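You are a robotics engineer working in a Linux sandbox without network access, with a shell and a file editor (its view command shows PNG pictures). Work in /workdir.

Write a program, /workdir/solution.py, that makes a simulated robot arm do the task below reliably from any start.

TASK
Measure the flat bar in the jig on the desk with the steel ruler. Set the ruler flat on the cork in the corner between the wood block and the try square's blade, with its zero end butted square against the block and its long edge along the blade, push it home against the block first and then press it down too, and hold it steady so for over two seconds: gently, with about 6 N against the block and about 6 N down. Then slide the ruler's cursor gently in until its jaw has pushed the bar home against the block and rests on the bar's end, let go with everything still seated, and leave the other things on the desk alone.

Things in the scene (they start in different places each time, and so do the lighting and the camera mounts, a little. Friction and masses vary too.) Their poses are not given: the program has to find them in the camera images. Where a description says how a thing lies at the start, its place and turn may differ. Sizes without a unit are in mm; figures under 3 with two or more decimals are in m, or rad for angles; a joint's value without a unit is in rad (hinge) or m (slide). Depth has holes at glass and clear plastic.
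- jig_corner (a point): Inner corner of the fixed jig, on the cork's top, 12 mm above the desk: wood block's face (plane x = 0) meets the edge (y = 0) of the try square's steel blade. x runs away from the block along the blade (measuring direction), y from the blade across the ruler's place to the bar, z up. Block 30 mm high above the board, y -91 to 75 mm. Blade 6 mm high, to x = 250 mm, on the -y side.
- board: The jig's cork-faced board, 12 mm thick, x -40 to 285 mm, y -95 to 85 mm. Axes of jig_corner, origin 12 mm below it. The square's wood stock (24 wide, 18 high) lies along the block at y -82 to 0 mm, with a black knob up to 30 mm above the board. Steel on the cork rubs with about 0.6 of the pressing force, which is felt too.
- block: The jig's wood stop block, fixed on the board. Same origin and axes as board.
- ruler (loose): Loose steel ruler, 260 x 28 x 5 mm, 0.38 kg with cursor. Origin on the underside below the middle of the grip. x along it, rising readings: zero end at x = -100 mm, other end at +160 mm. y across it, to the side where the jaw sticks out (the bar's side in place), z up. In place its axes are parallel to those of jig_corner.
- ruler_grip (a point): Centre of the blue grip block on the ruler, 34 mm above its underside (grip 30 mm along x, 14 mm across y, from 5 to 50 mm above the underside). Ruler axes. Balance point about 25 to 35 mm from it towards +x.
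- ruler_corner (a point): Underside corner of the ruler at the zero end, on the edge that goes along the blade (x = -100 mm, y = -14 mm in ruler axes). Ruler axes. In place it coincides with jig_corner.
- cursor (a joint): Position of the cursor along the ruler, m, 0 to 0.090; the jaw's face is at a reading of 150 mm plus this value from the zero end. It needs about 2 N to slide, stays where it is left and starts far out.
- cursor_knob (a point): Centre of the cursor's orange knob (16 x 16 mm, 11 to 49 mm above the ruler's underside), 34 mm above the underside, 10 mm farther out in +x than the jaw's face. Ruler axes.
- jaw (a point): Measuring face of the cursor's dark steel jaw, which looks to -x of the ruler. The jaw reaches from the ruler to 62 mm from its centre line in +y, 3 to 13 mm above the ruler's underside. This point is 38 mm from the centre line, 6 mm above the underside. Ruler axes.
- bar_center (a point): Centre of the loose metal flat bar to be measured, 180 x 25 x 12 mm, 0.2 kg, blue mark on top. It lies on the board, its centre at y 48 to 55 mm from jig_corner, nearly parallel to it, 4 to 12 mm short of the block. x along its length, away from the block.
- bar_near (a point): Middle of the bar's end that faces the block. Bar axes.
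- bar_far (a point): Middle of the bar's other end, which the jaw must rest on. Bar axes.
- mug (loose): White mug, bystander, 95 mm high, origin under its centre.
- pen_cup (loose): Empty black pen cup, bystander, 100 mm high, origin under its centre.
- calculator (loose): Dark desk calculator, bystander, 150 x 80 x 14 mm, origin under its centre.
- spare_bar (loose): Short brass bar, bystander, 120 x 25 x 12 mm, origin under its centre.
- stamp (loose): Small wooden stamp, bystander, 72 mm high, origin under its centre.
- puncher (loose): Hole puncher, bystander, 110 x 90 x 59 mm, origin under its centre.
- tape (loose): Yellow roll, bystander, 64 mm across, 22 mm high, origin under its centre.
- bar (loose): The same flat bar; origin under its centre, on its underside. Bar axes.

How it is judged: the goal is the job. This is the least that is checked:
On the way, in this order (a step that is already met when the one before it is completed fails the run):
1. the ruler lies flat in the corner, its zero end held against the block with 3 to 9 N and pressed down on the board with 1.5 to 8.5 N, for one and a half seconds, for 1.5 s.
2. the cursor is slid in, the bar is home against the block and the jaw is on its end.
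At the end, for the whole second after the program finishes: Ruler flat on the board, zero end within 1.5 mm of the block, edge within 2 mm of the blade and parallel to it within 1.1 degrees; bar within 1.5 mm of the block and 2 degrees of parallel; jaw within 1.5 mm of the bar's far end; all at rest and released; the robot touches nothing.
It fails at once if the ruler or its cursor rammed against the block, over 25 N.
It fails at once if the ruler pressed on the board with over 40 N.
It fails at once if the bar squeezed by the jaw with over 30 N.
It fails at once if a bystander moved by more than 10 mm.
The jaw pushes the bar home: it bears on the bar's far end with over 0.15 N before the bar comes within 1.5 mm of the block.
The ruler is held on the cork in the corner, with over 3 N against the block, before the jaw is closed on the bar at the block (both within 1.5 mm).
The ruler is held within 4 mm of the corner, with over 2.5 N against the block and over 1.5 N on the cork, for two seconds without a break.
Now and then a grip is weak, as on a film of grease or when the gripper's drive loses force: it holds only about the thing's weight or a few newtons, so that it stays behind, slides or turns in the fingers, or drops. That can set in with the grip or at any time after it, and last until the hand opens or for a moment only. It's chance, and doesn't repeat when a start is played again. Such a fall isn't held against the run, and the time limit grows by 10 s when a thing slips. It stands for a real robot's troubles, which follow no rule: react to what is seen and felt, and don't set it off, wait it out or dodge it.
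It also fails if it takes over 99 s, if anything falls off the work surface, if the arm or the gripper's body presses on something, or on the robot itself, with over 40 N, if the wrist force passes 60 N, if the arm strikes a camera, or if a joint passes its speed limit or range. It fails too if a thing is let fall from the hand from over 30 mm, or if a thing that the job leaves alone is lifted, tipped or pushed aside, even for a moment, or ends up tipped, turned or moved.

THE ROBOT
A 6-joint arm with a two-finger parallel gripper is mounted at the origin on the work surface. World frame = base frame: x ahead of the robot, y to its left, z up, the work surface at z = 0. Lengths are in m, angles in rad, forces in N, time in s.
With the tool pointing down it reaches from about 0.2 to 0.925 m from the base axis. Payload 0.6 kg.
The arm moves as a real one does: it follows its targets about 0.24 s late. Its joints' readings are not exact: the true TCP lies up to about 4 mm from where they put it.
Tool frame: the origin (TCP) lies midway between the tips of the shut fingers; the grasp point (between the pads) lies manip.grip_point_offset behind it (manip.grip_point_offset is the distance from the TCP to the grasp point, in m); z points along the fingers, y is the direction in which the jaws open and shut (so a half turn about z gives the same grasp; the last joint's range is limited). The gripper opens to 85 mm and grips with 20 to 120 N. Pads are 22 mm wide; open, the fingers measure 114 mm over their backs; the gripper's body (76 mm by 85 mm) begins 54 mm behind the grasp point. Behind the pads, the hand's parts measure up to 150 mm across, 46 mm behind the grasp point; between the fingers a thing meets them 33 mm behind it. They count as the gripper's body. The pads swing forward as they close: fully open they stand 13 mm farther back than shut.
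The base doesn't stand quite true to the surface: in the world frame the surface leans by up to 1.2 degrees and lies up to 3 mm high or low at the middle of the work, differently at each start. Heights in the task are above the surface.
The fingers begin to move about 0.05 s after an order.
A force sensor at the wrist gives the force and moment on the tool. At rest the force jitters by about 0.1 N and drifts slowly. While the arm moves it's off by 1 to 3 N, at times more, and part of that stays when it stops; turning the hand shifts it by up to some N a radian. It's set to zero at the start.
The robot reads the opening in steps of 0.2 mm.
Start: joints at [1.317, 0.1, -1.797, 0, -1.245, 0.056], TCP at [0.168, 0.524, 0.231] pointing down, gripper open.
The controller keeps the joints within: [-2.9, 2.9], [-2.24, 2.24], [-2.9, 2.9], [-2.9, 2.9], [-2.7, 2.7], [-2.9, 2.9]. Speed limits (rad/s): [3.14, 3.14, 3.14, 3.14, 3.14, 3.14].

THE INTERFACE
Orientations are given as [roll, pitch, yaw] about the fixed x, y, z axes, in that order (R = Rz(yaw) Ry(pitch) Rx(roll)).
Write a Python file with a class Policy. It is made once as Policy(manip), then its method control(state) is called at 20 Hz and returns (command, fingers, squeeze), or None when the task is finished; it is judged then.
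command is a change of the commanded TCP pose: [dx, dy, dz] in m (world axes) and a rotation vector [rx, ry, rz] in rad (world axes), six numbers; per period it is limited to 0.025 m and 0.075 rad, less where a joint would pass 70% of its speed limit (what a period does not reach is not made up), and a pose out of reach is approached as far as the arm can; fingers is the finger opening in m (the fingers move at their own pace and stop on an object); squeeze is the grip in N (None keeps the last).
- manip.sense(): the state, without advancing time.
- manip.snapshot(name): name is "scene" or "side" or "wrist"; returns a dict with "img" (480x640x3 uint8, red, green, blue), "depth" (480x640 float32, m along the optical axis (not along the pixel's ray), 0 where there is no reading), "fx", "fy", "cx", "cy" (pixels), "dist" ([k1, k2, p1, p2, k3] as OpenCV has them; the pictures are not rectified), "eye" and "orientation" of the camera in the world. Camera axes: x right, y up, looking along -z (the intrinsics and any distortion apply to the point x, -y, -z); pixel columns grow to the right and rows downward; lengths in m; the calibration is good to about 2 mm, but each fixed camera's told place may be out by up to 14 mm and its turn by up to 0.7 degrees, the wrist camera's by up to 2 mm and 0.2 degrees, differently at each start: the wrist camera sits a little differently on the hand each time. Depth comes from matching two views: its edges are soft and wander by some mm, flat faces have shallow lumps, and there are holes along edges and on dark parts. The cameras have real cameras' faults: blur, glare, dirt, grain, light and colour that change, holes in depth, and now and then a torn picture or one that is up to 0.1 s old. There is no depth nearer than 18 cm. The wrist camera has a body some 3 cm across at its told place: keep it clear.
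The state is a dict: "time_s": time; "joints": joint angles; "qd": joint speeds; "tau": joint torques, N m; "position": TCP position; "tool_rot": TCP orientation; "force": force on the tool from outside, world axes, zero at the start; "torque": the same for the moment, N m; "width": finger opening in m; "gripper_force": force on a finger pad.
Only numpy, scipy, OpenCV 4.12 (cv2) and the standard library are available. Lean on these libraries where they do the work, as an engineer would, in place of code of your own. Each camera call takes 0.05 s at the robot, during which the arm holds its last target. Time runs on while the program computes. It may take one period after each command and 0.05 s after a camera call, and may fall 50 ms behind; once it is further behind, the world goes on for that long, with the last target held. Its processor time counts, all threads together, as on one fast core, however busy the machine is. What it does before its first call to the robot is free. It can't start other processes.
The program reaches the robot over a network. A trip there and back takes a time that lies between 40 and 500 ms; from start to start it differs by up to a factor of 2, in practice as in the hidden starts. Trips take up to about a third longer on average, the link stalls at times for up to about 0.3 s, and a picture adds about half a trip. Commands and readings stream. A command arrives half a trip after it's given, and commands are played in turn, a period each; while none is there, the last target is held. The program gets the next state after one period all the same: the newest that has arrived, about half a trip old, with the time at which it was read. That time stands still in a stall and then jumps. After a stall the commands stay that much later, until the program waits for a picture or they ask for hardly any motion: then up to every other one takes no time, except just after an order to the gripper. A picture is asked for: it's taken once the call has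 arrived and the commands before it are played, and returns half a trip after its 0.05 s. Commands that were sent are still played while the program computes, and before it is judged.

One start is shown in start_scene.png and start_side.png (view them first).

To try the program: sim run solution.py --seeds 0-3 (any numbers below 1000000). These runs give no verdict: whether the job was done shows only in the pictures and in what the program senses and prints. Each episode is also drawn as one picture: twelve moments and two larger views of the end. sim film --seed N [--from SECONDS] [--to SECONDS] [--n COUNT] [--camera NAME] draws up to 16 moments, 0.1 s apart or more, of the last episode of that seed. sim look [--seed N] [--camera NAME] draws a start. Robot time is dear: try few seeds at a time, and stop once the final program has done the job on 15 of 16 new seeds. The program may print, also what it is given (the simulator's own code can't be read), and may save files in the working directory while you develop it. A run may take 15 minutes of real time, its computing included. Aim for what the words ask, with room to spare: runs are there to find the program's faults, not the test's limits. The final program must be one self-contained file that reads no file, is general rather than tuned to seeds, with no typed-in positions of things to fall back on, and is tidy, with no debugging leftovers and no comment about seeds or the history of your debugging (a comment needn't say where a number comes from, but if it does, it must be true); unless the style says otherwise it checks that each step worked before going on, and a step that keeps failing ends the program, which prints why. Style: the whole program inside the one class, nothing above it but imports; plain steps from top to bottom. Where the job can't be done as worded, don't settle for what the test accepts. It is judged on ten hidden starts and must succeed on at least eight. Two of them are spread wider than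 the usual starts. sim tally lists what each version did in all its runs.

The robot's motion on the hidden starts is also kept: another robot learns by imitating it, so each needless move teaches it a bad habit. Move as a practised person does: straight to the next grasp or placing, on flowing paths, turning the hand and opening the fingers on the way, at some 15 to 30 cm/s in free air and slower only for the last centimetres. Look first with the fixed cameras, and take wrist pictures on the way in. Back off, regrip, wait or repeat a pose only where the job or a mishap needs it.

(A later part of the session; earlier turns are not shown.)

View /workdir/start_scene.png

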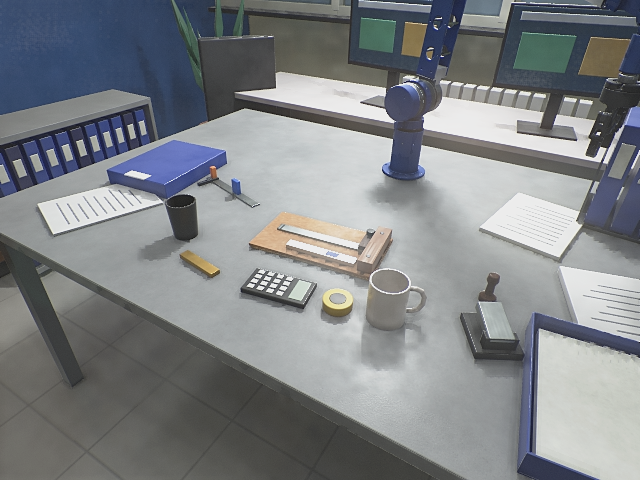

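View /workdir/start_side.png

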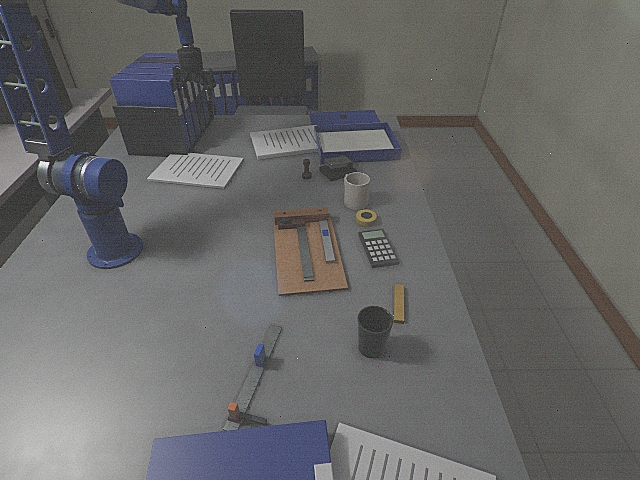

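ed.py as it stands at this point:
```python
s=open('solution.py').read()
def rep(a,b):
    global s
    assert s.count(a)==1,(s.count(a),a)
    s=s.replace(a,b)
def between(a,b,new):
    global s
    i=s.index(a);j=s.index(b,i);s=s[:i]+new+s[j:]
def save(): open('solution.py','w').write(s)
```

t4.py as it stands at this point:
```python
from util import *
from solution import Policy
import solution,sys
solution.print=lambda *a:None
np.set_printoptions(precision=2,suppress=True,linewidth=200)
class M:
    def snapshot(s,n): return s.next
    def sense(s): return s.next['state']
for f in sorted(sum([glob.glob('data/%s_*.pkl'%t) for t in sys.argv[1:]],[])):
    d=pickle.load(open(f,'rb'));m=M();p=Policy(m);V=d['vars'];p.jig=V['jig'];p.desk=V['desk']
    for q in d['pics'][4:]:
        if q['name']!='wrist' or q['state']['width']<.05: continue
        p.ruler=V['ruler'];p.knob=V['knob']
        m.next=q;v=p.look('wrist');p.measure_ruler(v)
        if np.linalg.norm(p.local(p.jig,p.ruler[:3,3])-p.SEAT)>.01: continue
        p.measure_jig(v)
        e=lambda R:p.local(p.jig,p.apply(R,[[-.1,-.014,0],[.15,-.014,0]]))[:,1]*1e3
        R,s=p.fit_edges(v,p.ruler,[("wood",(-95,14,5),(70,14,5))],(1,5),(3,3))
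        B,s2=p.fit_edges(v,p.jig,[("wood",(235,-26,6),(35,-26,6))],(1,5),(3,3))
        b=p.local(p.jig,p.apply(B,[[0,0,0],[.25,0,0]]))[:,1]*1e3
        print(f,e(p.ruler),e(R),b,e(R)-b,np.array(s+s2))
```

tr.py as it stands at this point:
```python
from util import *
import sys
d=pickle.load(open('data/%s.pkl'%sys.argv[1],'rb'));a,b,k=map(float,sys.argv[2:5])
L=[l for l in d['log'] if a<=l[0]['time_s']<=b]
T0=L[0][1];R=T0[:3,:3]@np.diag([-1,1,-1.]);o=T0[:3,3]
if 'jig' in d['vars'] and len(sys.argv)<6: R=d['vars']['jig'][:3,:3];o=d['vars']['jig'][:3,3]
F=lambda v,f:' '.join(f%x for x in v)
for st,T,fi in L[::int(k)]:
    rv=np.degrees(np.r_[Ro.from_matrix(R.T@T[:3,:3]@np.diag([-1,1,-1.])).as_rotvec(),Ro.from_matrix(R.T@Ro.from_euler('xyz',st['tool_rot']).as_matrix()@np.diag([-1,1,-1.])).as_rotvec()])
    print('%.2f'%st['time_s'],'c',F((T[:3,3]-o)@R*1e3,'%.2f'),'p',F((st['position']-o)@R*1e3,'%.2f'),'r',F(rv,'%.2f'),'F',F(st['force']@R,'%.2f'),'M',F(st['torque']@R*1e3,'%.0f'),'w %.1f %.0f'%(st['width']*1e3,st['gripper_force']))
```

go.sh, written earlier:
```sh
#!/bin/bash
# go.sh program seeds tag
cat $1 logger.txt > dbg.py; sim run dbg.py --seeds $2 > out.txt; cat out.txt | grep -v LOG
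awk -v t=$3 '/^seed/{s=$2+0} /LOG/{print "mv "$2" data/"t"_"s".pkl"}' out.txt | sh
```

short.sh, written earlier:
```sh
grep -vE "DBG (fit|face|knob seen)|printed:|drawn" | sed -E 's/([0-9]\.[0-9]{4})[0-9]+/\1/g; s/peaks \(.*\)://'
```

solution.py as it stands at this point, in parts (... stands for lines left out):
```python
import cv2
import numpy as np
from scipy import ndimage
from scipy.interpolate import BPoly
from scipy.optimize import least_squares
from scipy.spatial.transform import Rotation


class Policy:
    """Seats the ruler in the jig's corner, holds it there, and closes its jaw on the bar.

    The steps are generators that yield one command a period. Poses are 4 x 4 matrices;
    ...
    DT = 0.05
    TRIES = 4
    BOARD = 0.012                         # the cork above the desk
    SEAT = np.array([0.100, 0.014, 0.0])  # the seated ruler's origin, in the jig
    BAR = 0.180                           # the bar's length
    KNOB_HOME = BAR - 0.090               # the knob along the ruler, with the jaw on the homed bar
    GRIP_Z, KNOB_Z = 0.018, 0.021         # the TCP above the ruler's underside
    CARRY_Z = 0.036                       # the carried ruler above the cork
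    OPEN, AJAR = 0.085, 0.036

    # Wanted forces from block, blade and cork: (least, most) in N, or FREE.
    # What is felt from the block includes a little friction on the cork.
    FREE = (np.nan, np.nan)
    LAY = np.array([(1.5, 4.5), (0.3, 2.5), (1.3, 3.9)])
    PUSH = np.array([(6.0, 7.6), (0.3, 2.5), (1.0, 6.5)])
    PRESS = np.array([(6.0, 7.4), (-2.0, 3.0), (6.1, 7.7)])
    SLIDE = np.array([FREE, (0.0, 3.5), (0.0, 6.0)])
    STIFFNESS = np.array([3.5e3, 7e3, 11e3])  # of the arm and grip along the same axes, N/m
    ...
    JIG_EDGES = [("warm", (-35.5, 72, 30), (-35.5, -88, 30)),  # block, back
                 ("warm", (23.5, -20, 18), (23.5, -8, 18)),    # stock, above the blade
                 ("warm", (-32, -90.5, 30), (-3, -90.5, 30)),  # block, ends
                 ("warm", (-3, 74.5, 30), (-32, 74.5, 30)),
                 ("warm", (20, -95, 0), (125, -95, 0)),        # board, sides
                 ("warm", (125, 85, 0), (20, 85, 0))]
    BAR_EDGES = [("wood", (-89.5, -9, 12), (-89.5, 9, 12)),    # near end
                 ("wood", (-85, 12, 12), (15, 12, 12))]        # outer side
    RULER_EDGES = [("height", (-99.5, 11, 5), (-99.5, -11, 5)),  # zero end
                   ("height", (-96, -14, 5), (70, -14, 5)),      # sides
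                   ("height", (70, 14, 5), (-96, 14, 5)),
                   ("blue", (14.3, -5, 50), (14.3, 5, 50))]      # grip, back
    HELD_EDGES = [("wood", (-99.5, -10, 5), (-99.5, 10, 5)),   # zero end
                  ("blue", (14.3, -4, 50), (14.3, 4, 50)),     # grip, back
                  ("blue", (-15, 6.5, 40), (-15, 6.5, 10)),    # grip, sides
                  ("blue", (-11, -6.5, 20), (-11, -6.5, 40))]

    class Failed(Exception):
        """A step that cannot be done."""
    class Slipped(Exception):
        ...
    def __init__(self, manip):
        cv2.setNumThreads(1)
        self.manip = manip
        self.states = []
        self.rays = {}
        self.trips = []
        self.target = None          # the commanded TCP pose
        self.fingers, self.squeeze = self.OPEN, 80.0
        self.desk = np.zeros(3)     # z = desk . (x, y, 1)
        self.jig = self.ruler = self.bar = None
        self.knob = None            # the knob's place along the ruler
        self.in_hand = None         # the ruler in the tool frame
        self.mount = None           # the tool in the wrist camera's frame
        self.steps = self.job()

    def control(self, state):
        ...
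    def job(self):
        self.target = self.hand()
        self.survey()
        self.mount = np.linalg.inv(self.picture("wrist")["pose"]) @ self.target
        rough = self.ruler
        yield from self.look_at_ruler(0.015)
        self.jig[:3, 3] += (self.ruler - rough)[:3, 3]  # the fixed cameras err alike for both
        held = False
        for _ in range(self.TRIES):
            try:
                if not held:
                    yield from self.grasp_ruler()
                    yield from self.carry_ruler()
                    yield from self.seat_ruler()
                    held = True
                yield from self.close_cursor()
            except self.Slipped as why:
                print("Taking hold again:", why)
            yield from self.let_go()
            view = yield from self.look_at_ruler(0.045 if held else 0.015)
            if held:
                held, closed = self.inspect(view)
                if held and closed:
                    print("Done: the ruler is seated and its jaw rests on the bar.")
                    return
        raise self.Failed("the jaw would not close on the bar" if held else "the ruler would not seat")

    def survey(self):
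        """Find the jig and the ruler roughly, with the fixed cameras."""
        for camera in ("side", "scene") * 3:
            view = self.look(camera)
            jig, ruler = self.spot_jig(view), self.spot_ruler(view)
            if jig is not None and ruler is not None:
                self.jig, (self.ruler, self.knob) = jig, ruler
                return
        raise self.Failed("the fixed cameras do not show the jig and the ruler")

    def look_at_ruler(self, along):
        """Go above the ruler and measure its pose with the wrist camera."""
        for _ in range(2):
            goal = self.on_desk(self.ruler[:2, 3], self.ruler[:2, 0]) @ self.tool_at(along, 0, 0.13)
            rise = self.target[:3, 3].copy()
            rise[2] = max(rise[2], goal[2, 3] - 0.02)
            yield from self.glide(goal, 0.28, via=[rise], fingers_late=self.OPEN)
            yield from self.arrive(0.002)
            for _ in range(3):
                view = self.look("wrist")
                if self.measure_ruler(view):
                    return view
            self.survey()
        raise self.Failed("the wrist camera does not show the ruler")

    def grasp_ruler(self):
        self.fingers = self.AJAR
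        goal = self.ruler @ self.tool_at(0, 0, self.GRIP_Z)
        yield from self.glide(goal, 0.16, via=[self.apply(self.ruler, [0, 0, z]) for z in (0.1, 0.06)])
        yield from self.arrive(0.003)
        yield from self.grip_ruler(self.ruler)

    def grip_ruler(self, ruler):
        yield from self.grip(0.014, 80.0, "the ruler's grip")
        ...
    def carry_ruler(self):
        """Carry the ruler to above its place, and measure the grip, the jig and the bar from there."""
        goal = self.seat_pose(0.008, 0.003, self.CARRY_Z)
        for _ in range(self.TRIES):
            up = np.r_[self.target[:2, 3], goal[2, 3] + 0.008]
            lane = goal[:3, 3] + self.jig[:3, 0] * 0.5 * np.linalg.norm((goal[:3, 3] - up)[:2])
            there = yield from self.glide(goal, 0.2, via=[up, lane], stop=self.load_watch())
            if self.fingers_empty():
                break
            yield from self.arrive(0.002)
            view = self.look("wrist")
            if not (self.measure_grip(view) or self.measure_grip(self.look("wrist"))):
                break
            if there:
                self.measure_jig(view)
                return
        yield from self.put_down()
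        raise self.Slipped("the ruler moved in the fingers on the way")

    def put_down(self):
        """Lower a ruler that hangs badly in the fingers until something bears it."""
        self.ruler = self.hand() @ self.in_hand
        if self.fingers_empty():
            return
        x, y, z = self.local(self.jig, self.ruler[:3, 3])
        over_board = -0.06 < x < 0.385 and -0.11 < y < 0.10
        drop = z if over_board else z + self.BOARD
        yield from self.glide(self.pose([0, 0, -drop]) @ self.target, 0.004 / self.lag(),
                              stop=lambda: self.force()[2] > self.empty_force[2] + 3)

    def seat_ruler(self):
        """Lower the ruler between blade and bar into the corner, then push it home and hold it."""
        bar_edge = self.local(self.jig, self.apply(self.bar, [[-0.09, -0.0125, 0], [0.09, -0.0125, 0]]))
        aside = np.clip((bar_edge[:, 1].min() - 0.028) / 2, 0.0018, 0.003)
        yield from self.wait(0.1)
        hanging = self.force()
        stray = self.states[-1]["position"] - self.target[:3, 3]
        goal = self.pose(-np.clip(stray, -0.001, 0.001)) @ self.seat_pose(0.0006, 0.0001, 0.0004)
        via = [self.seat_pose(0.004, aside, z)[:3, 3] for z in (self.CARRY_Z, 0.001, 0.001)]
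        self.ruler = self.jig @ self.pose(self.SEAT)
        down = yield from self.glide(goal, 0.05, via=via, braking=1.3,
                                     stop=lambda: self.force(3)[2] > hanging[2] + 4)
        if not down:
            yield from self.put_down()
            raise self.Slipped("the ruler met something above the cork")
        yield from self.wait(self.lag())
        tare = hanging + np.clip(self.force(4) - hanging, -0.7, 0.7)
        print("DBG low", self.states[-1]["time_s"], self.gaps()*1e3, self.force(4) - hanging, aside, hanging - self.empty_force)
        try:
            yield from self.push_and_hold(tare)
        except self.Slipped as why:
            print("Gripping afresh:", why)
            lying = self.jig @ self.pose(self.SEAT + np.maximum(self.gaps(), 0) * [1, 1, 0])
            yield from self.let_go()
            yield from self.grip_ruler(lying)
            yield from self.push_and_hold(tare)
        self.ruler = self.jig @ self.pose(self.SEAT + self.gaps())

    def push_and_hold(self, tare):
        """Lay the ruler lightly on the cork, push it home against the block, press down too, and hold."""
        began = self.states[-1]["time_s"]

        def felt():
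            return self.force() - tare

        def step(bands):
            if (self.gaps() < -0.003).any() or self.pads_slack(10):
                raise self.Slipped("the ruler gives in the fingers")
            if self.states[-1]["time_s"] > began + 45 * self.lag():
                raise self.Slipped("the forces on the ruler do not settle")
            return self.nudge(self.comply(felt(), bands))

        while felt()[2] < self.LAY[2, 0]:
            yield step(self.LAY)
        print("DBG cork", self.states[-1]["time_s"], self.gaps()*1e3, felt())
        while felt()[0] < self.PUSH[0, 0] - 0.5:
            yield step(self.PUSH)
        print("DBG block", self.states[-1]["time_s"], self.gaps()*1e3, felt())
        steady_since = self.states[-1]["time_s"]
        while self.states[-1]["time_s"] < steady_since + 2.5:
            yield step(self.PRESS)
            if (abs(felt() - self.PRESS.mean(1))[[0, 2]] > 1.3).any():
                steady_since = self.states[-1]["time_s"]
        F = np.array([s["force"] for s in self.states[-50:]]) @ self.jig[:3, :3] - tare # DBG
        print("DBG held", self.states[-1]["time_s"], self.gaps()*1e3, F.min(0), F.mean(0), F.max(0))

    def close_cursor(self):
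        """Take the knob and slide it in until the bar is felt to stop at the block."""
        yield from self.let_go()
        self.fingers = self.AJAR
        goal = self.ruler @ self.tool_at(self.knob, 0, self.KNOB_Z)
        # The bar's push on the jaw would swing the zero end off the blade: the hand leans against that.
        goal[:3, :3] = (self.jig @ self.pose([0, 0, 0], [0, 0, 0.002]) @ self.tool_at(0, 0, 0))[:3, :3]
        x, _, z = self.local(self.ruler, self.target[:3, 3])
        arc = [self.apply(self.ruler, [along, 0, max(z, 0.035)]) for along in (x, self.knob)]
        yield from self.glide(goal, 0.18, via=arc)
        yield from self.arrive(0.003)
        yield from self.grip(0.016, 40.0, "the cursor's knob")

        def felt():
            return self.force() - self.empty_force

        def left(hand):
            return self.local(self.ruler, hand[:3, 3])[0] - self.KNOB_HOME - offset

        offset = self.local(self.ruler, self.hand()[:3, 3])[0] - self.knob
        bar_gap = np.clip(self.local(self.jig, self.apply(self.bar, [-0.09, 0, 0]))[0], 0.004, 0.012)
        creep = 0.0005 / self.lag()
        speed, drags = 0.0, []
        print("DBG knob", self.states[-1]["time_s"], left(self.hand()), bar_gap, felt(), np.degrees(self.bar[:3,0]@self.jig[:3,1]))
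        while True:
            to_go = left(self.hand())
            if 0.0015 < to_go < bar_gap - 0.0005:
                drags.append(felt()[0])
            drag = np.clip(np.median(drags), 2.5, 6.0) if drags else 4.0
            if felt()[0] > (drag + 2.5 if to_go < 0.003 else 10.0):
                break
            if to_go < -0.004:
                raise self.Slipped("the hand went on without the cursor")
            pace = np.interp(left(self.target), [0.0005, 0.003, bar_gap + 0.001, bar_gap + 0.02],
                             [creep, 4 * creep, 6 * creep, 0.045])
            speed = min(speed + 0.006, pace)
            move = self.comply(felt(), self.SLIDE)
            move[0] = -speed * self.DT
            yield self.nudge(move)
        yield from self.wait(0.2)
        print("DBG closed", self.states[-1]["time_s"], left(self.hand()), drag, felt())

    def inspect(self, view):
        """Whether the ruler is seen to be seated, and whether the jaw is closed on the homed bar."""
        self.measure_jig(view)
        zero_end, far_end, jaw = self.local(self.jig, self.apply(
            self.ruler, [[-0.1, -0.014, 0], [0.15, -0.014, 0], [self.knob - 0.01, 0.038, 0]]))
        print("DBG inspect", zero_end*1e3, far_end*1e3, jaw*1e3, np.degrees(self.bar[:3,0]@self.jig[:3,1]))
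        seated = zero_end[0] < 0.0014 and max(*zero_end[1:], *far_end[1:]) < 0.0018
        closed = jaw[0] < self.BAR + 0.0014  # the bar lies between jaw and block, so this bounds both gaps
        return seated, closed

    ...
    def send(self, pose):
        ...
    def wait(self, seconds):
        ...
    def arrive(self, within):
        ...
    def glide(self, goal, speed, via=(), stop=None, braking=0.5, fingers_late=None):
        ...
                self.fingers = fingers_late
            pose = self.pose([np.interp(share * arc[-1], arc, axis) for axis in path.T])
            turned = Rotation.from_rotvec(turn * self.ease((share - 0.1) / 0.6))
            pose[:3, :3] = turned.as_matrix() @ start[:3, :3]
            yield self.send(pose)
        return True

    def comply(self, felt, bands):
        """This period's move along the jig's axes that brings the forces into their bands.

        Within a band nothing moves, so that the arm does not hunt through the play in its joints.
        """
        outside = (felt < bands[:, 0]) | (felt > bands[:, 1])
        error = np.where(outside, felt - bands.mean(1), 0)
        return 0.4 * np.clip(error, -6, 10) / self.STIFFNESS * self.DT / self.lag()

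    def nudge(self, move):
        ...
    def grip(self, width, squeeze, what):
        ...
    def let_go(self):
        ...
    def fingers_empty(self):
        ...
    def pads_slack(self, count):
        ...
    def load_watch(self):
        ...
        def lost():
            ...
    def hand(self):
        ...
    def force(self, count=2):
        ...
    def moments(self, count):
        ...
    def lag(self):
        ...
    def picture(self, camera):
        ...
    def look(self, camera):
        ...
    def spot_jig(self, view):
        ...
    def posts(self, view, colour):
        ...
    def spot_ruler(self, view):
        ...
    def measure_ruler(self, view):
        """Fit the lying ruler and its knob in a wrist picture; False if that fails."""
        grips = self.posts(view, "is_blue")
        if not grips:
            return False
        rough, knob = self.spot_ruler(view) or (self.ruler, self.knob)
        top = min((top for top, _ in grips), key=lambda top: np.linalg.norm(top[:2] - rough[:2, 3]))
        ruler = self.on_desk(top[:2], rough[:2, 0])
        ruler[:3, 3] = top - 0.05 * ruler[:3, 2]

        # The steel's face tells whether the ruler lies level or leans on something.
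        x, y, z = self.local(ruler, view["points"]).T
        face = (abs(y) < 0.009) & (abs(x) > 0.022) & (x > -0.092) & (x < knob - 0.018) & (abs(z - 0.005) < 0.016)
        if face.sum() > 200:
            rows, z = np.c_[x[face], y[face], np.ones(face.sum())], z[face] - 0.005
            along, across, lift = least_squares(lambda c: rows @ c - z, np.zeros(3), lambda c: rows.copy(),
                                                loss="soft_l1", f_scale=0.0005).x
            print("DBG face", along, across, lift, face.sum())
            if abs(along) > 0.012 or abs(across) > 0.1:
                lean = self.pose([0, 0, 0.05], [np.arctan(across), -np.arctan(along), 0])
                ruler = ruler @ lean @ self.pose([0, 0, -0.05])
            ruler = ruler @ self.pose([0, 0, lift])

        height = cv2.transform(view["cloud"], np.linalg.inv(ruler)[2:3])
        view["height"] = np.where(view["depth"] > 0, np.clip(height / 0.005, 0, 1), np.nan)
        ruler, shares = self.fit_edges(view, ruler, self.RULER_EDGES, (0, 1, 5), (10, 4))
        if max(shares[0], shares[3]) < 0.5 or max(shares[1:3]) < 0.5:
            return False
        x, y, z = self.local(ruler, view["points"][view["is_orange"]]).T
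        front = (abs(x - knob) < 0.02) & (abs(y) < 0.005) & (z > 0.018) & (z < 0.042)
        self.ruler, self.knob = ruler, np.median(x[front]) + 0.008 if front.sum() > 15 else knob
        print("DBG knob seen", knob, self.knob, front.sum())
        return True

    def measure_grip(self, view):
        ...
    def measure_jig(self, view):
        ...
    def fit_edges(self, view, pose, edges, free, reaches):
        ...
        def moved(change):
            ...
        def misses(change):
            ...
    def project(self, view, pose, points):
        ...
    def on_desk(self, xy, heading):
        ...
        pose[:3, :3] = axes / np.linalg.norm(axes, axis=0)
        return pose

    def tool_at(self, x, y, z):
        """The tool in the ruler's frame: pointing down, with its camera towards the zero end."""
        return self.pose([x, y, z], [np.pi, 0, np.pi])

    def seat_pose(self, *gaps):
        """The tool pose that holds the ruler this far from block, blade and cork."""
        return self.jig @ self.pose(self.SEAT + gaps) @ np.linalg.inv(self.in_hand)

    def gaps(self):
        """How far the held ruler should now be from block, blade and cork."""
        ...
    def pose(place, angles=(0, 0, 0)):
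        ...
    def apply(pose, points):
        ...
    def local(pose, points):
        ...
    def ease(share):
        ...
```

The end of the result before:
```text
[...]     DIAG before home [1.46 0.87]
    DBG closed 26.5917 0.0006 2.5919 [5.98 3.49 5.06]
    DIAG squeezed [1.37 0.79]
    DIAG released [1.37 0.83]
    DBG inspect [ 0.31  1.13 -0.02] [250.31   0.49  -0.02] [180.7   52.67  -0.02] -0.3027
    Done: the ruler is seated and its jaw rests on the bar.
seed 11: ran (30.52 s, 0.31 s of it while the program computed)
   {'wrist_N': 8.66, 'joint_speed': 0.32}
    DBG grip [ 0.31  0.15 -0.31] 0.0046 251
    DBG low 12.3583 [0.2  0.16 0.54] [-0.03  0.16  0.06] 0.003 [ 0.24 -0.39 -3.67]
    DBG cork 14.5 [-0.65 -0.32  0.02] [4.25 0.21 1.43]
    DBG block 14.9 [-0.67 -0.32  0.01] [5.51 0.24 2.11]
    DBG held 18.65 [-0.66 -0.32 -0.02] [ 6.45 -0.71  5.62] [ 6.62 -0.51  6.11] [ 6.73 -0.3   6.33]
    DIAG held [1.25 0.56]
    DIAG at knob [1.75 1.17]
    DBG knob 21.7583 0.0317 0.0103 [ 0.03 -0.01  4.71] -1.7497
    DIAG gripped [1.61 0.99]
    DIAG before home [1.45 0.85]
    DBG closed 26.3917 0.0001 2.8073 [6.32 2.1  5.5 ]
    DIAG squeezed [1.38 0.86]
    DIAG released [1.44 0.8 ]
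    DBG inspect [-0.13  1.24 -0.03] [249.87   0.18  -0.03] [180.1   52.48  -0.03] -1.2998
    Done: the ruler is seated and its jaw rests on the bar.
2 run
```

```bash
cd /workdir; python3 - <<'E'
from ed import *
between('    LAY = ','    SLIDE','''    LAY = np.array([(0.8, 2.4), (1.0, 3.4), (1.3, 3.9)])
    PUSH = np.array([(6.0, 7.6), (0.0, 4.0), (1.0, 6.5)])
    PRESS = np.array([(6.0, 7.4), (-2.0, 4.0), (6.2, 7.7)])
''')
rep("self.seat_pose(0.0006, 0.0001, 0.0004)","self.seat_pose(0.0006, -0.0002, 0.0004)")
rep("while felt()[2] < self.LAY[2, 0]:","while (felt() < self.LAY[:, 0])[1:].any():")
rep('print("DBG cork", self.states[-1]["time_s"], self.gaps()*1e3, felt()','print("DBG cork", self.states[-1]["time_s"], self.gaps()*1e3, felt(), np.mean([s["torque"][2] for s in self.states[-3:]])')
rep('''    HELD_EDGES =''','''    SEATED_EDGES = [("wood", (-95, 13.5, 5), (70, 13.5, 5))]   # the side towards the bar
    HELD_EDGES =''')
rep('''        zero_end, far_end, jaw =''','''        self.ruler, _ = self.fit_edges(view, self.ruler, self.SEATED_EDGES, (1, 5), (3,))
        zero_end, far_end, jaw =''')
save()
E
./go.sh solution.py 8,9,11,12 g | sh short.sh; python3 t4.py g;  python3 tr.py g_8 12 20 5 | sed 's/ r .* F/ F/'
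```

```text
seed 8: ran (31.98 s, 0.3 s of it while the program computed)
   {'wrist_N': 8.58, 'joint_speed': 0.23}
    DBG grip [ 0.19 -1.19  0.2 ] -0.1532 281
    DBG low 12.3833 [0.32 0.19 0.66] [-0.06 -0.04 -0.02] 0.003 [ 0.55  0.85 -3.68]
    DBG cork 15.275 [-0.49 -0.53 -0.03] [3.36 1.   4.11] 0.0062
    DBG block 16.0833 [-0.54 -0.82 -0.02] [5.54 1.85 3.45]
    DBG held 22.0833 [-0.52 -0.84 -0.02] [6.22 0.35 5.71] [6.38 0.61 6.23] [6.51 0.79 6.44]
    DBG knob 24.3833 0.0315 0.0107 [-0.84  2.58 -1.05] -0.6643
    DBG closed 28.7833 0.0005 2.5 [5.82 3.39 4.98]
    DBG inspect [ 0.88  0.78 -0.04] [250.88   0.1   -0.04] [180.47  52.29  -0.04] -0.0643
    Done: the ruler is seated and its jaw rests on the bar.
seed 9: ran (31.01 s, 0.23 s of it while the program computed)
   {'wrist_N': 8.24, 'joint_speed': 0.26}
    DBG grip [ 0.3   0.53 -0.74] 0.2431 213
    DBG low 12.1167 [ 0.09 -0.05  0.52] [-0.06 -0.07 -0.06] 0.003 [-0.35 -0.02 -3.75]
    DBG cork 15.2417 [-0.53 -0.87  0.07] [3.   1.1  1.32] -0.0555
    DBG block 15.9917 [-0.56 -0.88  0.07] [5.56 1.16 2.54]
    DBG held 21.8 [-0.56 -0.9   0.04] [ 6.16 -0.94  5.71] [ 6.33 -0.67  6.22] [ 6.51 -0.38  6.75]
    DBG knob 24.05 0.0253 0.0097 [-1.19 -0.52  0.85] 1.1672
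    DBG closed 27.7917 7.5506e-05 2.7350 [6.04 3.19 4.24]
    DBG inspect [-0.46  0.59 -0.13] [249.53  -0.7   -0.13] [180.14  51.66  -0.13] 0.4686
    Done: the ruler is seated and its jaw rests on the bar.
seed 11: ran (32.25 s, 0.33 s of it while the program computed)
   {'wrist_N': 9.14, 'joint_speed': 0.32}
    DBG grip [ 0.22  0.09 -0.32] 0.0034 253
    DBG low 12.35 [ 0.22 -0.16  0.5 ] [-0.    0.27 -0.09] 0.003 [ 0.33 -0.55 -3.51]
    DBG cork 15.85 [-0.75 -0.84 -0.02] [3.86 1.02 6.57] -0.0186
    DBG block 16.6917 [-0.77 -0.94 -0.01] [5.52 2.71 6.04]
    DBG held 22.5417 [-0.77 -0.94 -0.02] [6.21 2.49 5.62] [6.4  2.67 6.1 ] [6.58 2.99 6.54]
    DBG knob 24.9 0.0319 0.0103 [-0.49  1.18  1.44] -1.6511
    DBG closed 29.0 0.0003 2.9430 [6.18 3.67 5.58]
    DBG inspect [-0.01  0.67 -0.03] [249.99  -0.14  -0.03] [180.07  52.08  -0.03] -1.1885
    Done: the ruler is seated and its jaw rests on the bar.
seed 12: ran (25.7 s, 0.27 s of it while the program computed)
   {'wrist_N': 9.63, 'joint_speed': 0.31}
    DBG grip [ 0.12 -0.25 -0.21] 0.1143 249
    DBG low 11.65 [-0.03 -0.15  0.49] [-0.08 -0.08  0.06] 0.003 [-0.05 -0.02 -3.54]
    DBG cork 13.7417 [-0.77 -0.44  0.13] [1.77 1.62 1.78] 0.0533
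    DBG block 14.5 [-0.78 -0.46  0.12] [5.53 1.85 5.66]
    DBG held 17.0 [-0.76 -0.48  0.09] [5.66 1.85 5.81] [6.28 1.98 6.52] [6.46 2.14 6.78]
    DBG knob 19.2 0.0287 0.0064 [-0.8   2.01  0.82] -1.4089
    DBG closed 22.65 0.0004 2.9339 [6.13 3.57 6.13]
    DBG inspect [-0.34  0.64 -0.06] [249.66  -0.14  -0.06] [180.25  52.08  -0.06] -1.1235
    Done: the ruler is seated and its jaw rests on the bar.
4 run
data/g_11.pkl [0.13 0.18] [ 0.13 -0.77] [-1.06 -1.03] [1.18 0.26] [1. 1.]
data/g_12.pkl [0.09 0.02] [ 0.07 -0.46] [-0.66  0.56] [ 0.73 -1.02] [1. 1.]
data/g_8.pkl [0.21 0.02] [ 0.19 -0.44] [-1.27 -0.94] [1.45 0.5 ] [1. 1.]
data/g_9.pkl [-0.07 -0.18] [ 0.06 -0.95] [-1.06  0.07] [ 1.12 -1.02] [1. 1.]
12.02 c 99.99 14.66 18.85 p 101.18 16.71 22.32 F 0.50 0.92 -3.75 M 1 144 8 w 12.8 80
12.28 c 99.99 14.66 18.85 p 99.80 15.44 20.34 F 0.26 0.61 -3.54 M -11 141 9 w 12.8 80
12.53 c 99.90 14.60 18.80 p 99.46 15.07 19.95 F 0.45 0.75 -3.75 M -12 154 19 w 12.8 80
12.78 c 99.79 14.51 18.74 p 99.39 14.98 19.86 F 0.34 0.82 -3.60 M 3 126 16 w 12.8 80
13.03 c 99.67 14.43 18.68 p 99.28 14.87 19.77 F 0.20 0.84 -3.70 M -4 133 4 w 12.8 80
13.28 c 99.56 14.36 18.62 p 99.17 14.79 19.69 F 0.21 0.77 -3.46 M -6 125 17 w 12.8 80
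13.53 c 99.45 14.28 18.56 p 99.05 14.73 19.64 F 0.44 0.92 -3.50 M 7 88 29 w 12.8 80
13.78 c 99.34 14.20 18.50 p 98.94 14.66 19.57 F 0.37 0.85 -3.15 M 11 65 30 w 12.8 80
14.03 c 99.23 14.12 18.45 p 98.83 14.58 19.50 F 0.68 0.79 -3.10 M 37 -27 41 w 12.8 80
14.27 c 99.17 14.05 18.40 p 98.81 14.52 19.43 F 1.11 1.09 -2.90 M 59 -124 31 w 12.8 80
14.53 c 99.17 13.98 18.38 p 98.79 14.51 19.43 F 2.16 1.08 -1.73 M 72 -301 30 w 12.8 80
14.75 c 99.20 13.91 18.38 p 98.79 14.49 19.40 F 2.84 1.00 -0.69 M 52 -431 30 w 12.8 80
15.03 c 99.30 13.84 18.40 p 98.78 14.50 19.42 F 3.45 1.04 1.07 M 47 -542 9 w 12.8 80
15.28 c 99.36 13.79 18.44 p 98.78 14.48 19.41 F 3.57 1.84 0.46 M 164 -578 -4 w 12.8 80
15.53 c 99.08 13.79 18.44 p 98.77 14.40 19.42 F 3.02 2.30 -0.32 M 266 -479 -32 w 12.8 80
15.78 c 98.83 13.79 18.44 p 98.75 14.33 19.43 F 4.49 2.33 -0.15 M 304 -664 -62 w 12.8 80
16.03 c 98.68 13.79 18.44 p 98.75 14.20 19.42 F 5.69 2.58 -0.16 M 332 -918 -93 w 12.8 80
16.28 c 98.61 13.79 18.36 p 98.73 14.18 19.41 F 6.28 2.47 -0.25 M 333 -999 -79 w 12.8 80
16.52 c 98.60 13.79 18.27 p 98.74 14.18 19.42 F 6.34 2.45 -0.10 M 334 -1035 -91 w 12.8 80
16.78 c 98.60 13.79 18.19 p 98.74 14.16 19.43 F 6.53 2.46 0.07 M 321 -1050 -91 w 12.8 80
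17.03 c 98.60 13.79 18.11 p 98.74 14.16 19.42 F 6.48 2.40 -0.02 M 339 -1066 -71 w 12.8 80
17.28 c 98.60 13.79 18.04 p 98.75 14.16 19.42 F 6.57 2.53 -0.06 M 331 -1055 -84 w 12.8 80
17.53 c 98.60 13.79 17.96 p 98.73 14.16 19.42 F 6.51 2.45 0.19 M 337 -1057 -74 w 12.8 80
17.78 c 98.60 13.79 17.90 p 98.73 14.15 19.40 F 6.54 2.29 0.45 M 303 -1053 -69 w 12.8 80
18.03 c 98.60 13.79 17.84 p 98.73 14.16 19.41 F 6.60 2.26 0.41 M 284 -1053 -72 w 12.8 80
18.28 c 98.60 13.79 17.78 p 98.74 14.18 19.43 F 6.64 2.03 1.21 M 245 -1057 -65 w 12.8 80
18.53 c 98.60 13.79 17.73 p 98.74 14.14 19.40 F 6.60 1.90 1.08 M 226 -1056 -90 w 12.8 80
18.78 c 98.60 13.79 17.68 p 98.72 14.16 19.41 F 6.64 1.80 1.42 M 184 -1055 -94 w 12.8 80
19.03 c 98.60 13.79 17.64 p 98.74 14.15 19.39 F 6.63 1.71 1.95 M 173 -1073 -88 w 12.8 80
19.28 c 98.60 13.79 17.61 p 98.74 14.16 19.40 F 6.56 1.66 2.03 M 143 -1068 -76 w 12.8 80
19.53 c 98.60 13.79 17.58 p 98.73 14.16 19.40 F 6.80 1.54 1.95 M 136 -1056 -71 w 12.8 80
19.78 c 98.60 13.79 17.55 p 98.73 14.18 19.42 F 6.71 1.49 2.08 M 117 -1053 -93 w 12.8 80
```

```bash
cd /workdir; for s in $(seq 100 129); do sim look --seed $s --camera side; done | awk '{print $2}' > looks.txt; python3 -c "
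import cv2,numpy as np
I=[cv2.imread(f.strip())[150:460,170:470] for f in open('looks.txt')]
cv2.imwrite('m.png',np.vstack([np.hstack(I[i:i+6]) for i in range(0,30,6)]))"
```

View /workdir/m.png

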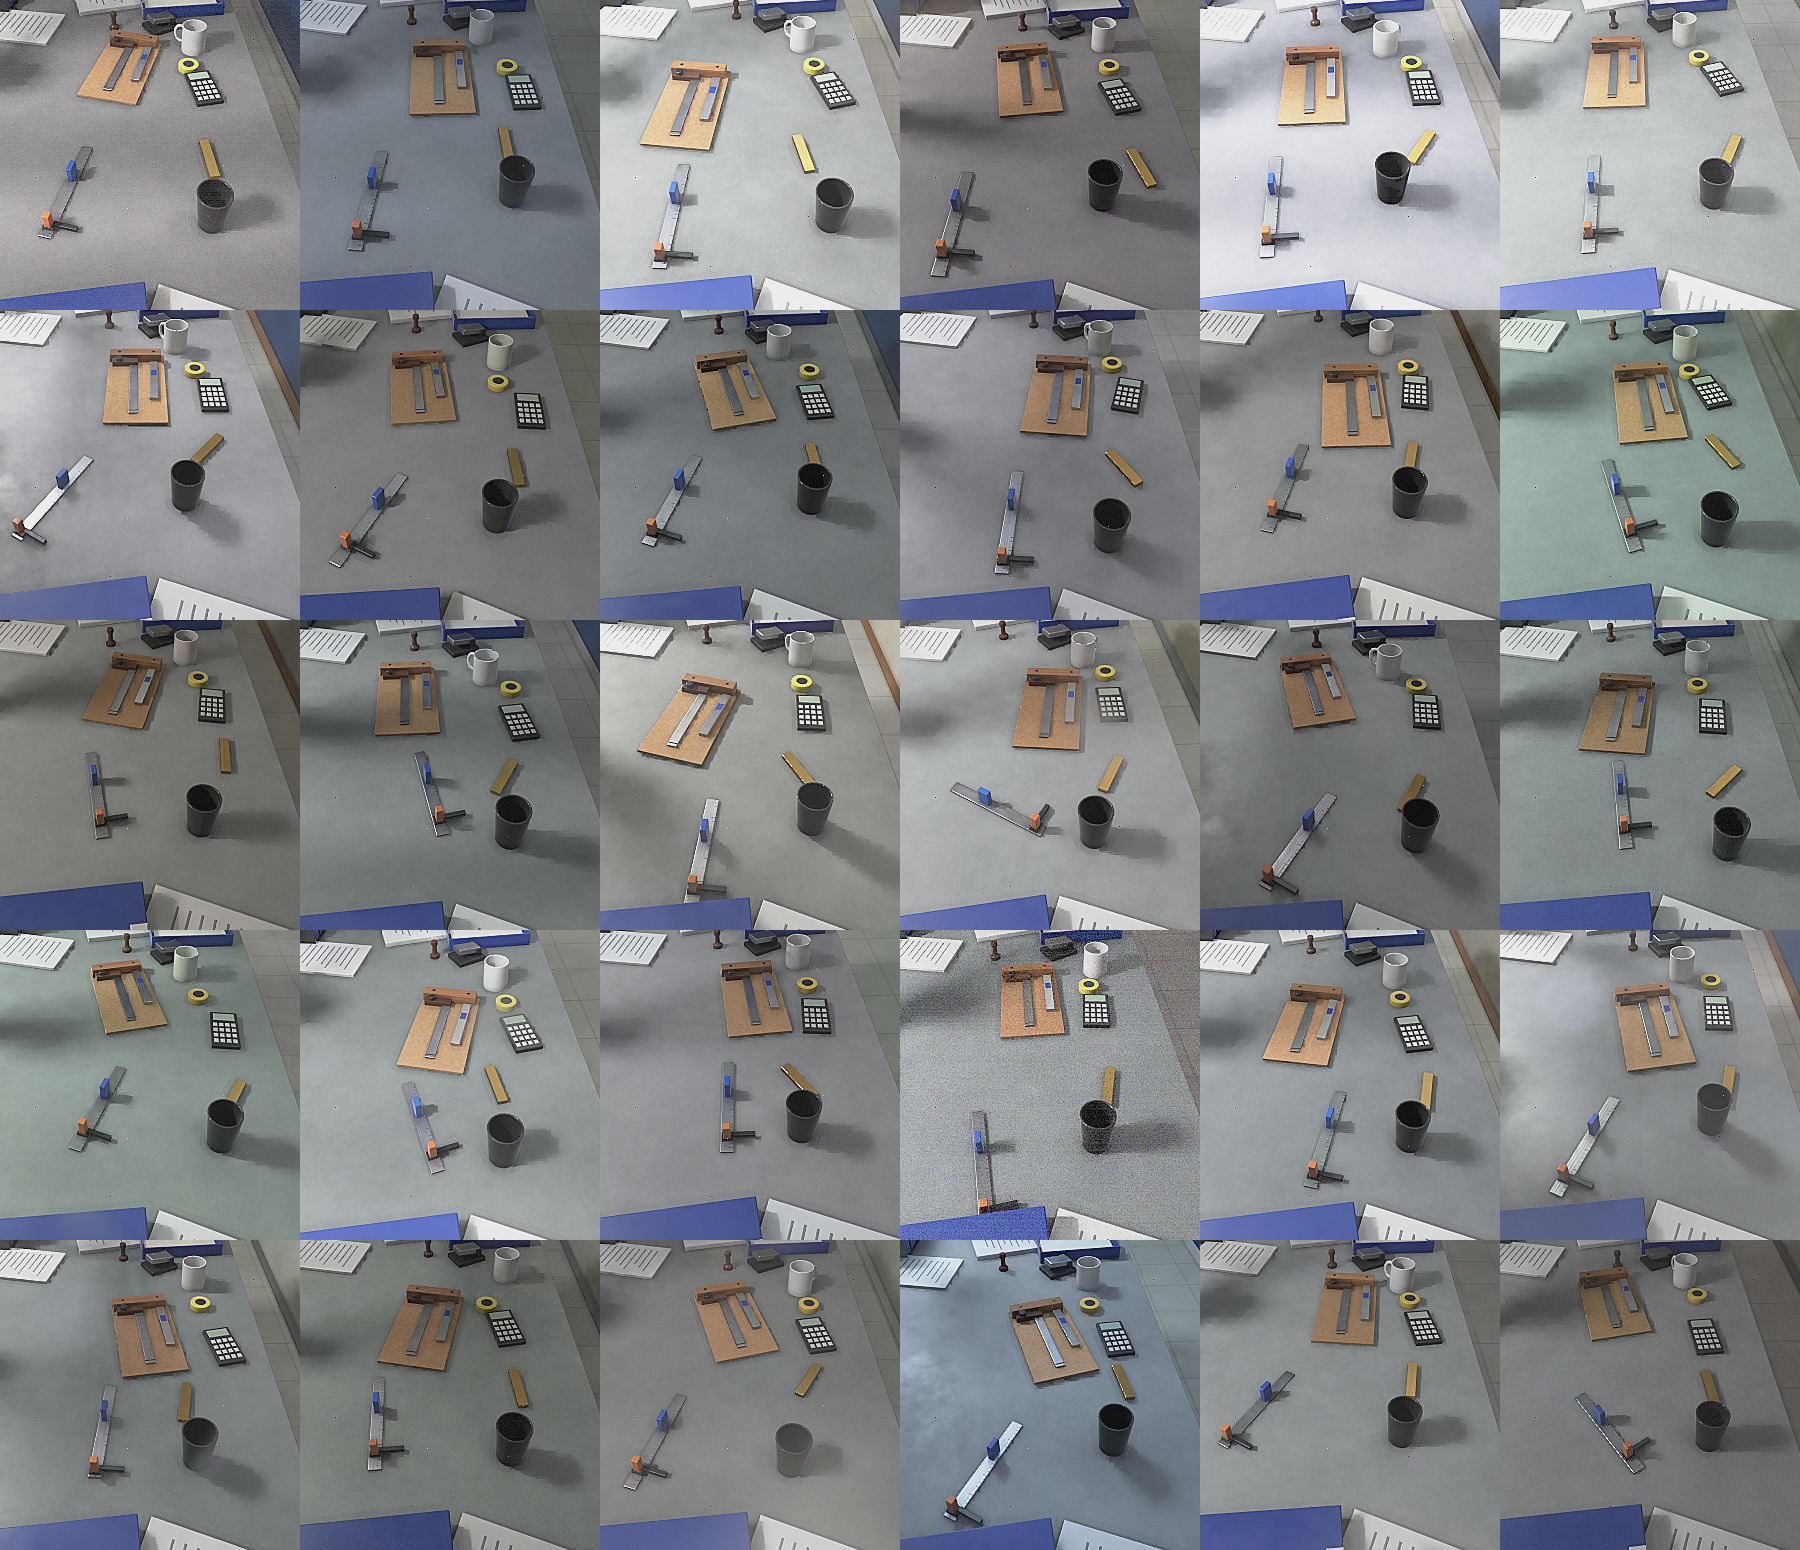

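```bash
cd /workdir; python3 - <<'E'
from ed import *
rep("from scipy.spatial.transform","from scipy.spatial import cKDTree\nfrom scipy.spatial.transform")
rep("    OPEN, AJAR = 0.085, 0.036\n","""    OPEN, AJAR = 0.085, 0.036
    WRIST = 2.85                          # the most the tool can be turned from its bearing, rad
""")
rep('''        self.mount = None ''','''        self.tall = None            # where things stand that the carried ruler must go round
        self.mount = None ''')
between("        self.survey()\n        self.mount","        held = False",'''        self.jig, view = self.survey()
        self.mount = np.linalg.inv(self.picture("wrist")["pose"]) @ self.target
        rough = self.ruler
        yield from self.look_at_ruler(0.015)
        error = (self.ruler - rough)[:3, 3]  # a fixed camera errs alike for all it sees
        self.jig[:3, 3] += error
        self.tall = cKDTree(view["points"][view["heights"] > 0.06, :2][::2] + error[:2])
''')
rep('''                self.jig, (self.ruler, self.knob) = jig, ruler
                return
''','''                self.ruler, self.knob = ruler
                return jig, view
''')
rep("Find the jig and the ruler roughly, with the fixed cameras.","Find the ruler roughly with a fixed camera; returns the jig's rough pose and the picture.")
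between("            goal = self.on_desk(self.ruler[:2, 3]","            yield from self.arrive",'''            goal = self.on_desk(self.ruler[:2, 3], self.ruler[:2, 0]) @ self.tool_at(along, 0, 0.13)
            goal = self.within_wrist(goal, pivot=self.knob - along)
            rise = self.target[:3, 3].copy()
            rise[2] = max(rise[2], goal[2, 3] - 0.02)
            for pose in self.route(goal, 0.28, via=[rise]):
                if pose[2, 3] > goal[2, 3] - 0.04:
                    self.fingers = self.OPEN
                yield self.send(pose)
''')
between("        self.fingers = self.AJAR\n        goal = self.ruler @ self.tool_at(0, 0","        yield from self.arrive",'''        self.fingers = self.AJAR
        goal = self.within_wrist(self.ruler @ self.tool_at(0, 0, self.GRIP_Z))
        via = self.apply(self.ruler, [[0, 0, 0.1], [0, 0, 0.06]])
        yield from self.follow(self.route(goal, 0.16, via))
        if abs(goal[:3, 1] @ self.ruler[:3, 0]) > 0.03:
            for self.fingers in np.arange(self.AJAR, 0.014, -0.0015):  # the pads ease the ruler round
                yield self.send(self.target)
''')
between("            up = np.r_[self.target[:2, 3], goal","            if self.fingers_empty():",'''            there = yield from self.follow(self.carry_route(goal), stop=self.load_watch())
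''')
between("    def put_down","    def seat_ruler",'''    def carry_route(self, goal):
        """An arc that comes in along the blade, bowed towards the robot if tall things are in the way."""
        outline = self.apply(self.in_hand, [[0.16, 0.014, 0], [0.16, -0.014, 0], [self.knob, 0.062, 0],
                                            [0, 0.07, 0], [0, -0.07, 0], [-0.1, 0, 0]])
        up = np.r_[self.target[:2, 3], goal[2, 3] + 0.008]
        lead = 0.5 * np.linalg.norm((goal[:3, 3] - up)[:2])
        options = []
        for bow in (0, 0.04, 0.08, 0.12, 0.18):
            route = self.route(goal, 0.2, via=[up, goal[:3, 3] + self.jig[:3, :3] @ [lead, -bow, 0]])
            swept = np.array([self.apply(pose, outline)[:, :2] for pose in route])
            room = self.tall.query(swept, k=3, distance_upper_bound=0.05)[0][..., 2].min(1)
            if room.min() > min(0.035, room[0], room[-1]) - 0.005:
                print("DBG bow", bow, room.min())
                return route
            options.append((room.min(), route))
        return max(options, key=lambda option: option[0])[1]

    def put_down(self):
        """Lower a ruler that hangs badly in the fingers until something bears it."""
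        self.ruler = self.hand() @ self.in_hand
        if self.fingers_empty():
            return
        self.squeeze = 20.0  # loose enough for it to turn level as it lands
        x, y, z = self.local(self.jig, (self.target @ self.in_hand)[:3, 3])
        over_board = -0.06 < x < 0.385 and -0.11 < y < 0.10
        goal = self.pose([0, 0, -z if over_board else -z - self.BOARD]) @ self.target
        yield from self.follow(self.route(goal, 0.004 / self.lag()),
                               stop=lambda: self.fingers_empty() or self.force()[2] > self.empty_force[2] + 3)
        yield from self.halt()

''')
between("        down = yield from self.glide","        yield from self.wait(self.lag())",'''        lost = self.load_watch()
        down = yield from self.follow(self.route(goal, 0.05, via, braking=1.3),
                                      stop=lambda: lost() or self.force(3)[2] > hanging[2] + 4)
        if not down:
            yield from self.halt()
            yield from self.put_down()
            raise self.Slipped("the ruler did not come down freely")
''')
rep("yield from self.glide(goal, 0.18, via=arc)","yield from self.follow(self.route(goal, 0.18, arc))")
between("    def glide","    def comply",'''    def route(self, goal, speed, via=(), braking=0.5):
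        """A pose for each period along a Bezier curve to `goal`, with the control points `via`."""
        start, starting = self.target, 0.5
        path = BPoly(np.array([start[:3, 3], *via, goal[:3, 3]])[:, None], [0, 1])(np.linspace(0, 1, 200))
        arc = np.r_[0, np.cumsum(np.linalg.norm(np.diff(path, axis=0), axis=1))]
        turn = Rotation.from_matrix(goal[:3, :3] @ start[:3, :3].T).as_rotvec()
        duration = max(arc[-1] / speed, np.linalg.norm(turn) / 0.5, 0.4) + (starting + braking) / 2
        t = np.arange(self.DT / 2, duration, self.DT)
        pace = self.ease(t / starting) * self.ease((duration - t) / braking)
        share = np.cumsum(pace) / pace.sum()
        poses = np.tile(np.eye(4), (len(t), 1, 1))
        poses[:, :3, 3] = np.transpose([np.interp(share * arc[-1], arc, axis) for axis in path.T])
        turns = Rotation.from_rotvec(np.outer(self.ease((share - 0.05) / 0.7), turn))
        poses[:, :3, :3] = turns.as_matrix() @ start[:3, :3]
        return poses

    def follow(self, route, stop=lambda: False):
        """Play a route; False if `stop` ended it early."""
        for pose in route:
            if stop():
                return False
            yield self.send(pose)
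        return True

    def halt(self):
        """Take back the part of a descent that the arm has not yet made."""
        ahead = self.states[-1]["position"][2] - self.target[2, 3]
        yield self.send(self.pose([0, 0, np.clip(ahead, 0, 0.015)]) @ self.target)

''')
rep('''    def seat_pose(self''','''    def within_wrist(self, pose, pivot=0.0):
        """Turn a tool pose back into the last joint's range, about a point this far along the ruler."""
        for _ in range(3):
            turned = np.arctan2(pose[1, 0], pose[0, 0]) - np.arctan2(pose[1, 3], pose[0, 3])
            excess = max((turned + np.pi / 2) % (2 * np.pi) - np.pi / 2 - self.WRIST, 0)
            pose = pose @ self.pose([-pivot, 0, 0], [0, 0, excess]) @ self.pose([pivot, 0, 0])
        return pose

    def seat_pose(self''')
rep("self.seat_pose(0.0006, -0.0002, 0.0004)","self.seat_pose(0.0006, -0.0004, 0.0004)")
save()
E
./go.sh solution.py 115,113,121,127 h | sh short.sh
```

```text
seed 115: ran (41.38 s, 0.35 s of it while the program computed)
   {'wrist_N': 8.93, 'joint_speed': 0.44}
    DBG bow 0 inf
    DBG grip [ 3.47  0.16 -0.62] -0.1059 171
    DBG grip [ 3.42 -0.06 -0.56] -0.0799 166
    Taking hold again: the ruler moved in the fingers on the way
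    DBG bow 0 inf
    DBG grip [ 0.46 -0.19 -0.33] 0.0995 167
    DBG low 21.7583 [ 0.52 -0.19  0.85] [ 0.05 -0.09  0.11] 0.003 [-0.01 -0.05 -3.72]
    DBG cork 25.225 [-0.51 -0.54  0.26] [2.   2.58 1.47] -0.1197
    DBG block 26.725 [-0.54 -0.56  0.03] [5.56 2.95 3.81]
    DBG held 31.075 [-0.52 -0.56  0.03] [6.14 1.51 5.61] [6.33 1.7  6.15] [6.44 1.99 6.36]
    DBG knob 33.475 0.0496 0.0105 [-1.04  3.03  0.27] 0.2522
    DBG closed 38.175 0.0001 3.0174 [6.29 3.   5.43]
    DBG inspect [ 0.05  0.57 -0.09] [250.05   0.12  -0.09] [179.95  52.24  -0.09] -0.0831
    Done: the ruler is seated and its jaw rests on the bar.
seed 113: ran (35.68 s, 0.39 s of it while the program computed)
   {'wrist_N': 10.87, 'joint_speed': 0.33}
    DBG bow 0 inf
    DBG grip [ 1.61  0.16 -5.54] 2.9665 235
    DBG grip [ 1.66  0.21 -5.62] 3.3373 246
    Taking hold again: the ruler moved in the fingers on the way
    DBG bow 0 inf
    DBG grip [0.47 0.24 0.4 ] -0.0064 193
    DBG low 17.9833 [ 0.27 -0.35  0.46] [ 0.04 -0.01  0.1 ] 0.003 [-0.07  0.31 -3.97]
    DBG cork 20.6333 [-0.44 -0.65  0.11] [2.66 2.1  1.4 ] 0.0812
    DBG block 21.8333 [-0.47 -0.7  -0.06] [5.63 2.86 2.57]
    DBG held 25.9917 [-0.48 -0.67 -0.07] [6.17 2.01 5.67] [6.31 2.18 6.27] [6.52 2.43 6.53]
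    DBG knob 28.2333 0.0345 0.0081 [-0.5   1.46  1.55] -1.2377
    DBG closed 32.3833 0.0007 2.8603 [5.97 3.06 5.67]
    DBG inspect [ 0.15  0.74 -0.1 ] [250.15  -0.24  -0.1 ] [180.7   52.03  -0.1 ] -0.8318
    Done: the ruler is seated and its jaw rests on the bar.
seed 121: ran (31.88 s, 0.33 s of it while the program computed)
   {'wrist_N': 8.96, 'joint_speed': 0.35}
    DBG bow 0 inf
    DBG grip [0.65 1.63 0.29] 0.0909 197
    DBG low 13.5083 [0.2  0.01 0.65] [0.22 0.96 0.27] 0.003 [ 0.13 -0.17 -3.91]
    DBG cork 15.65 [-0.42 -0.07  0.14] [0.58 4.72 1.35] 0.0268
    DBG block 17.65 [-0.43 -0.06 -0.  ] [5.5  3.52 3.38]
    DBG held 21.9083 [-0.4  -0.07 -0.05] [6.27 2.09 5.65] [6.43 2.3  6.21] [6.58 2.58 6.47]
    DBG knob 24.3083 0.0540 0.0087 [-0.95 -0.62  3.85] -0.4325
    DBG closed 28.7083 0.0004 2.9755 [ 6.3  -1.59  2.26]
    DBG inspect [ 0.3   0.33 -0.01] [250.3    0.13  -0.01] [180.21  52.19  -0.01] -0.0055
    Done: the ruler is seated and its jaw rests on the bar.
seed 127: ran (30.97 s, 0.34 s of it while the program computed)
   {'wrist_N': 8.39, 'joint_speed': 0.27}
    DBG bow 0.04 0.0427
    DBG grip [ 0.62 -0.57 -0.5 ] 0.3775 259
    DBG low 12.75 [ 0.1  -0.03  0.26] [0.21 0.29 1.46] 0.003 [ 0.55 -0.47 -3.87]
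    DBG cork 14.65 [-0.78 -0.44  0.21] [0.52 1.19 1.35] -0.0937
    DBG block 15.75 [-0.85 -0.43  0.23] [5.63 1.28 2.91]
    DBG held 21.45 [-0.83 -0.42  0.21] [ 6.02 -0.59  5.67] [ 6.21 -0.36  6.13] [ 6.39 -0.02  6.41]
    DBG knob 23.85 0.0543 0.0060 [-0.39  2.32 -0.25] 0.4838
    DBG closed 27.85 0.0005 2.9515 [5.89 3.42 4.87]
    DBG inspect [-0.31  0.3  -0.12] [249.69  -0.06  -0.12] [179.99  52.04  -0.12] 0.5679
    Done: the ruler is seated and its jaw rests on the bar.
4 run
```

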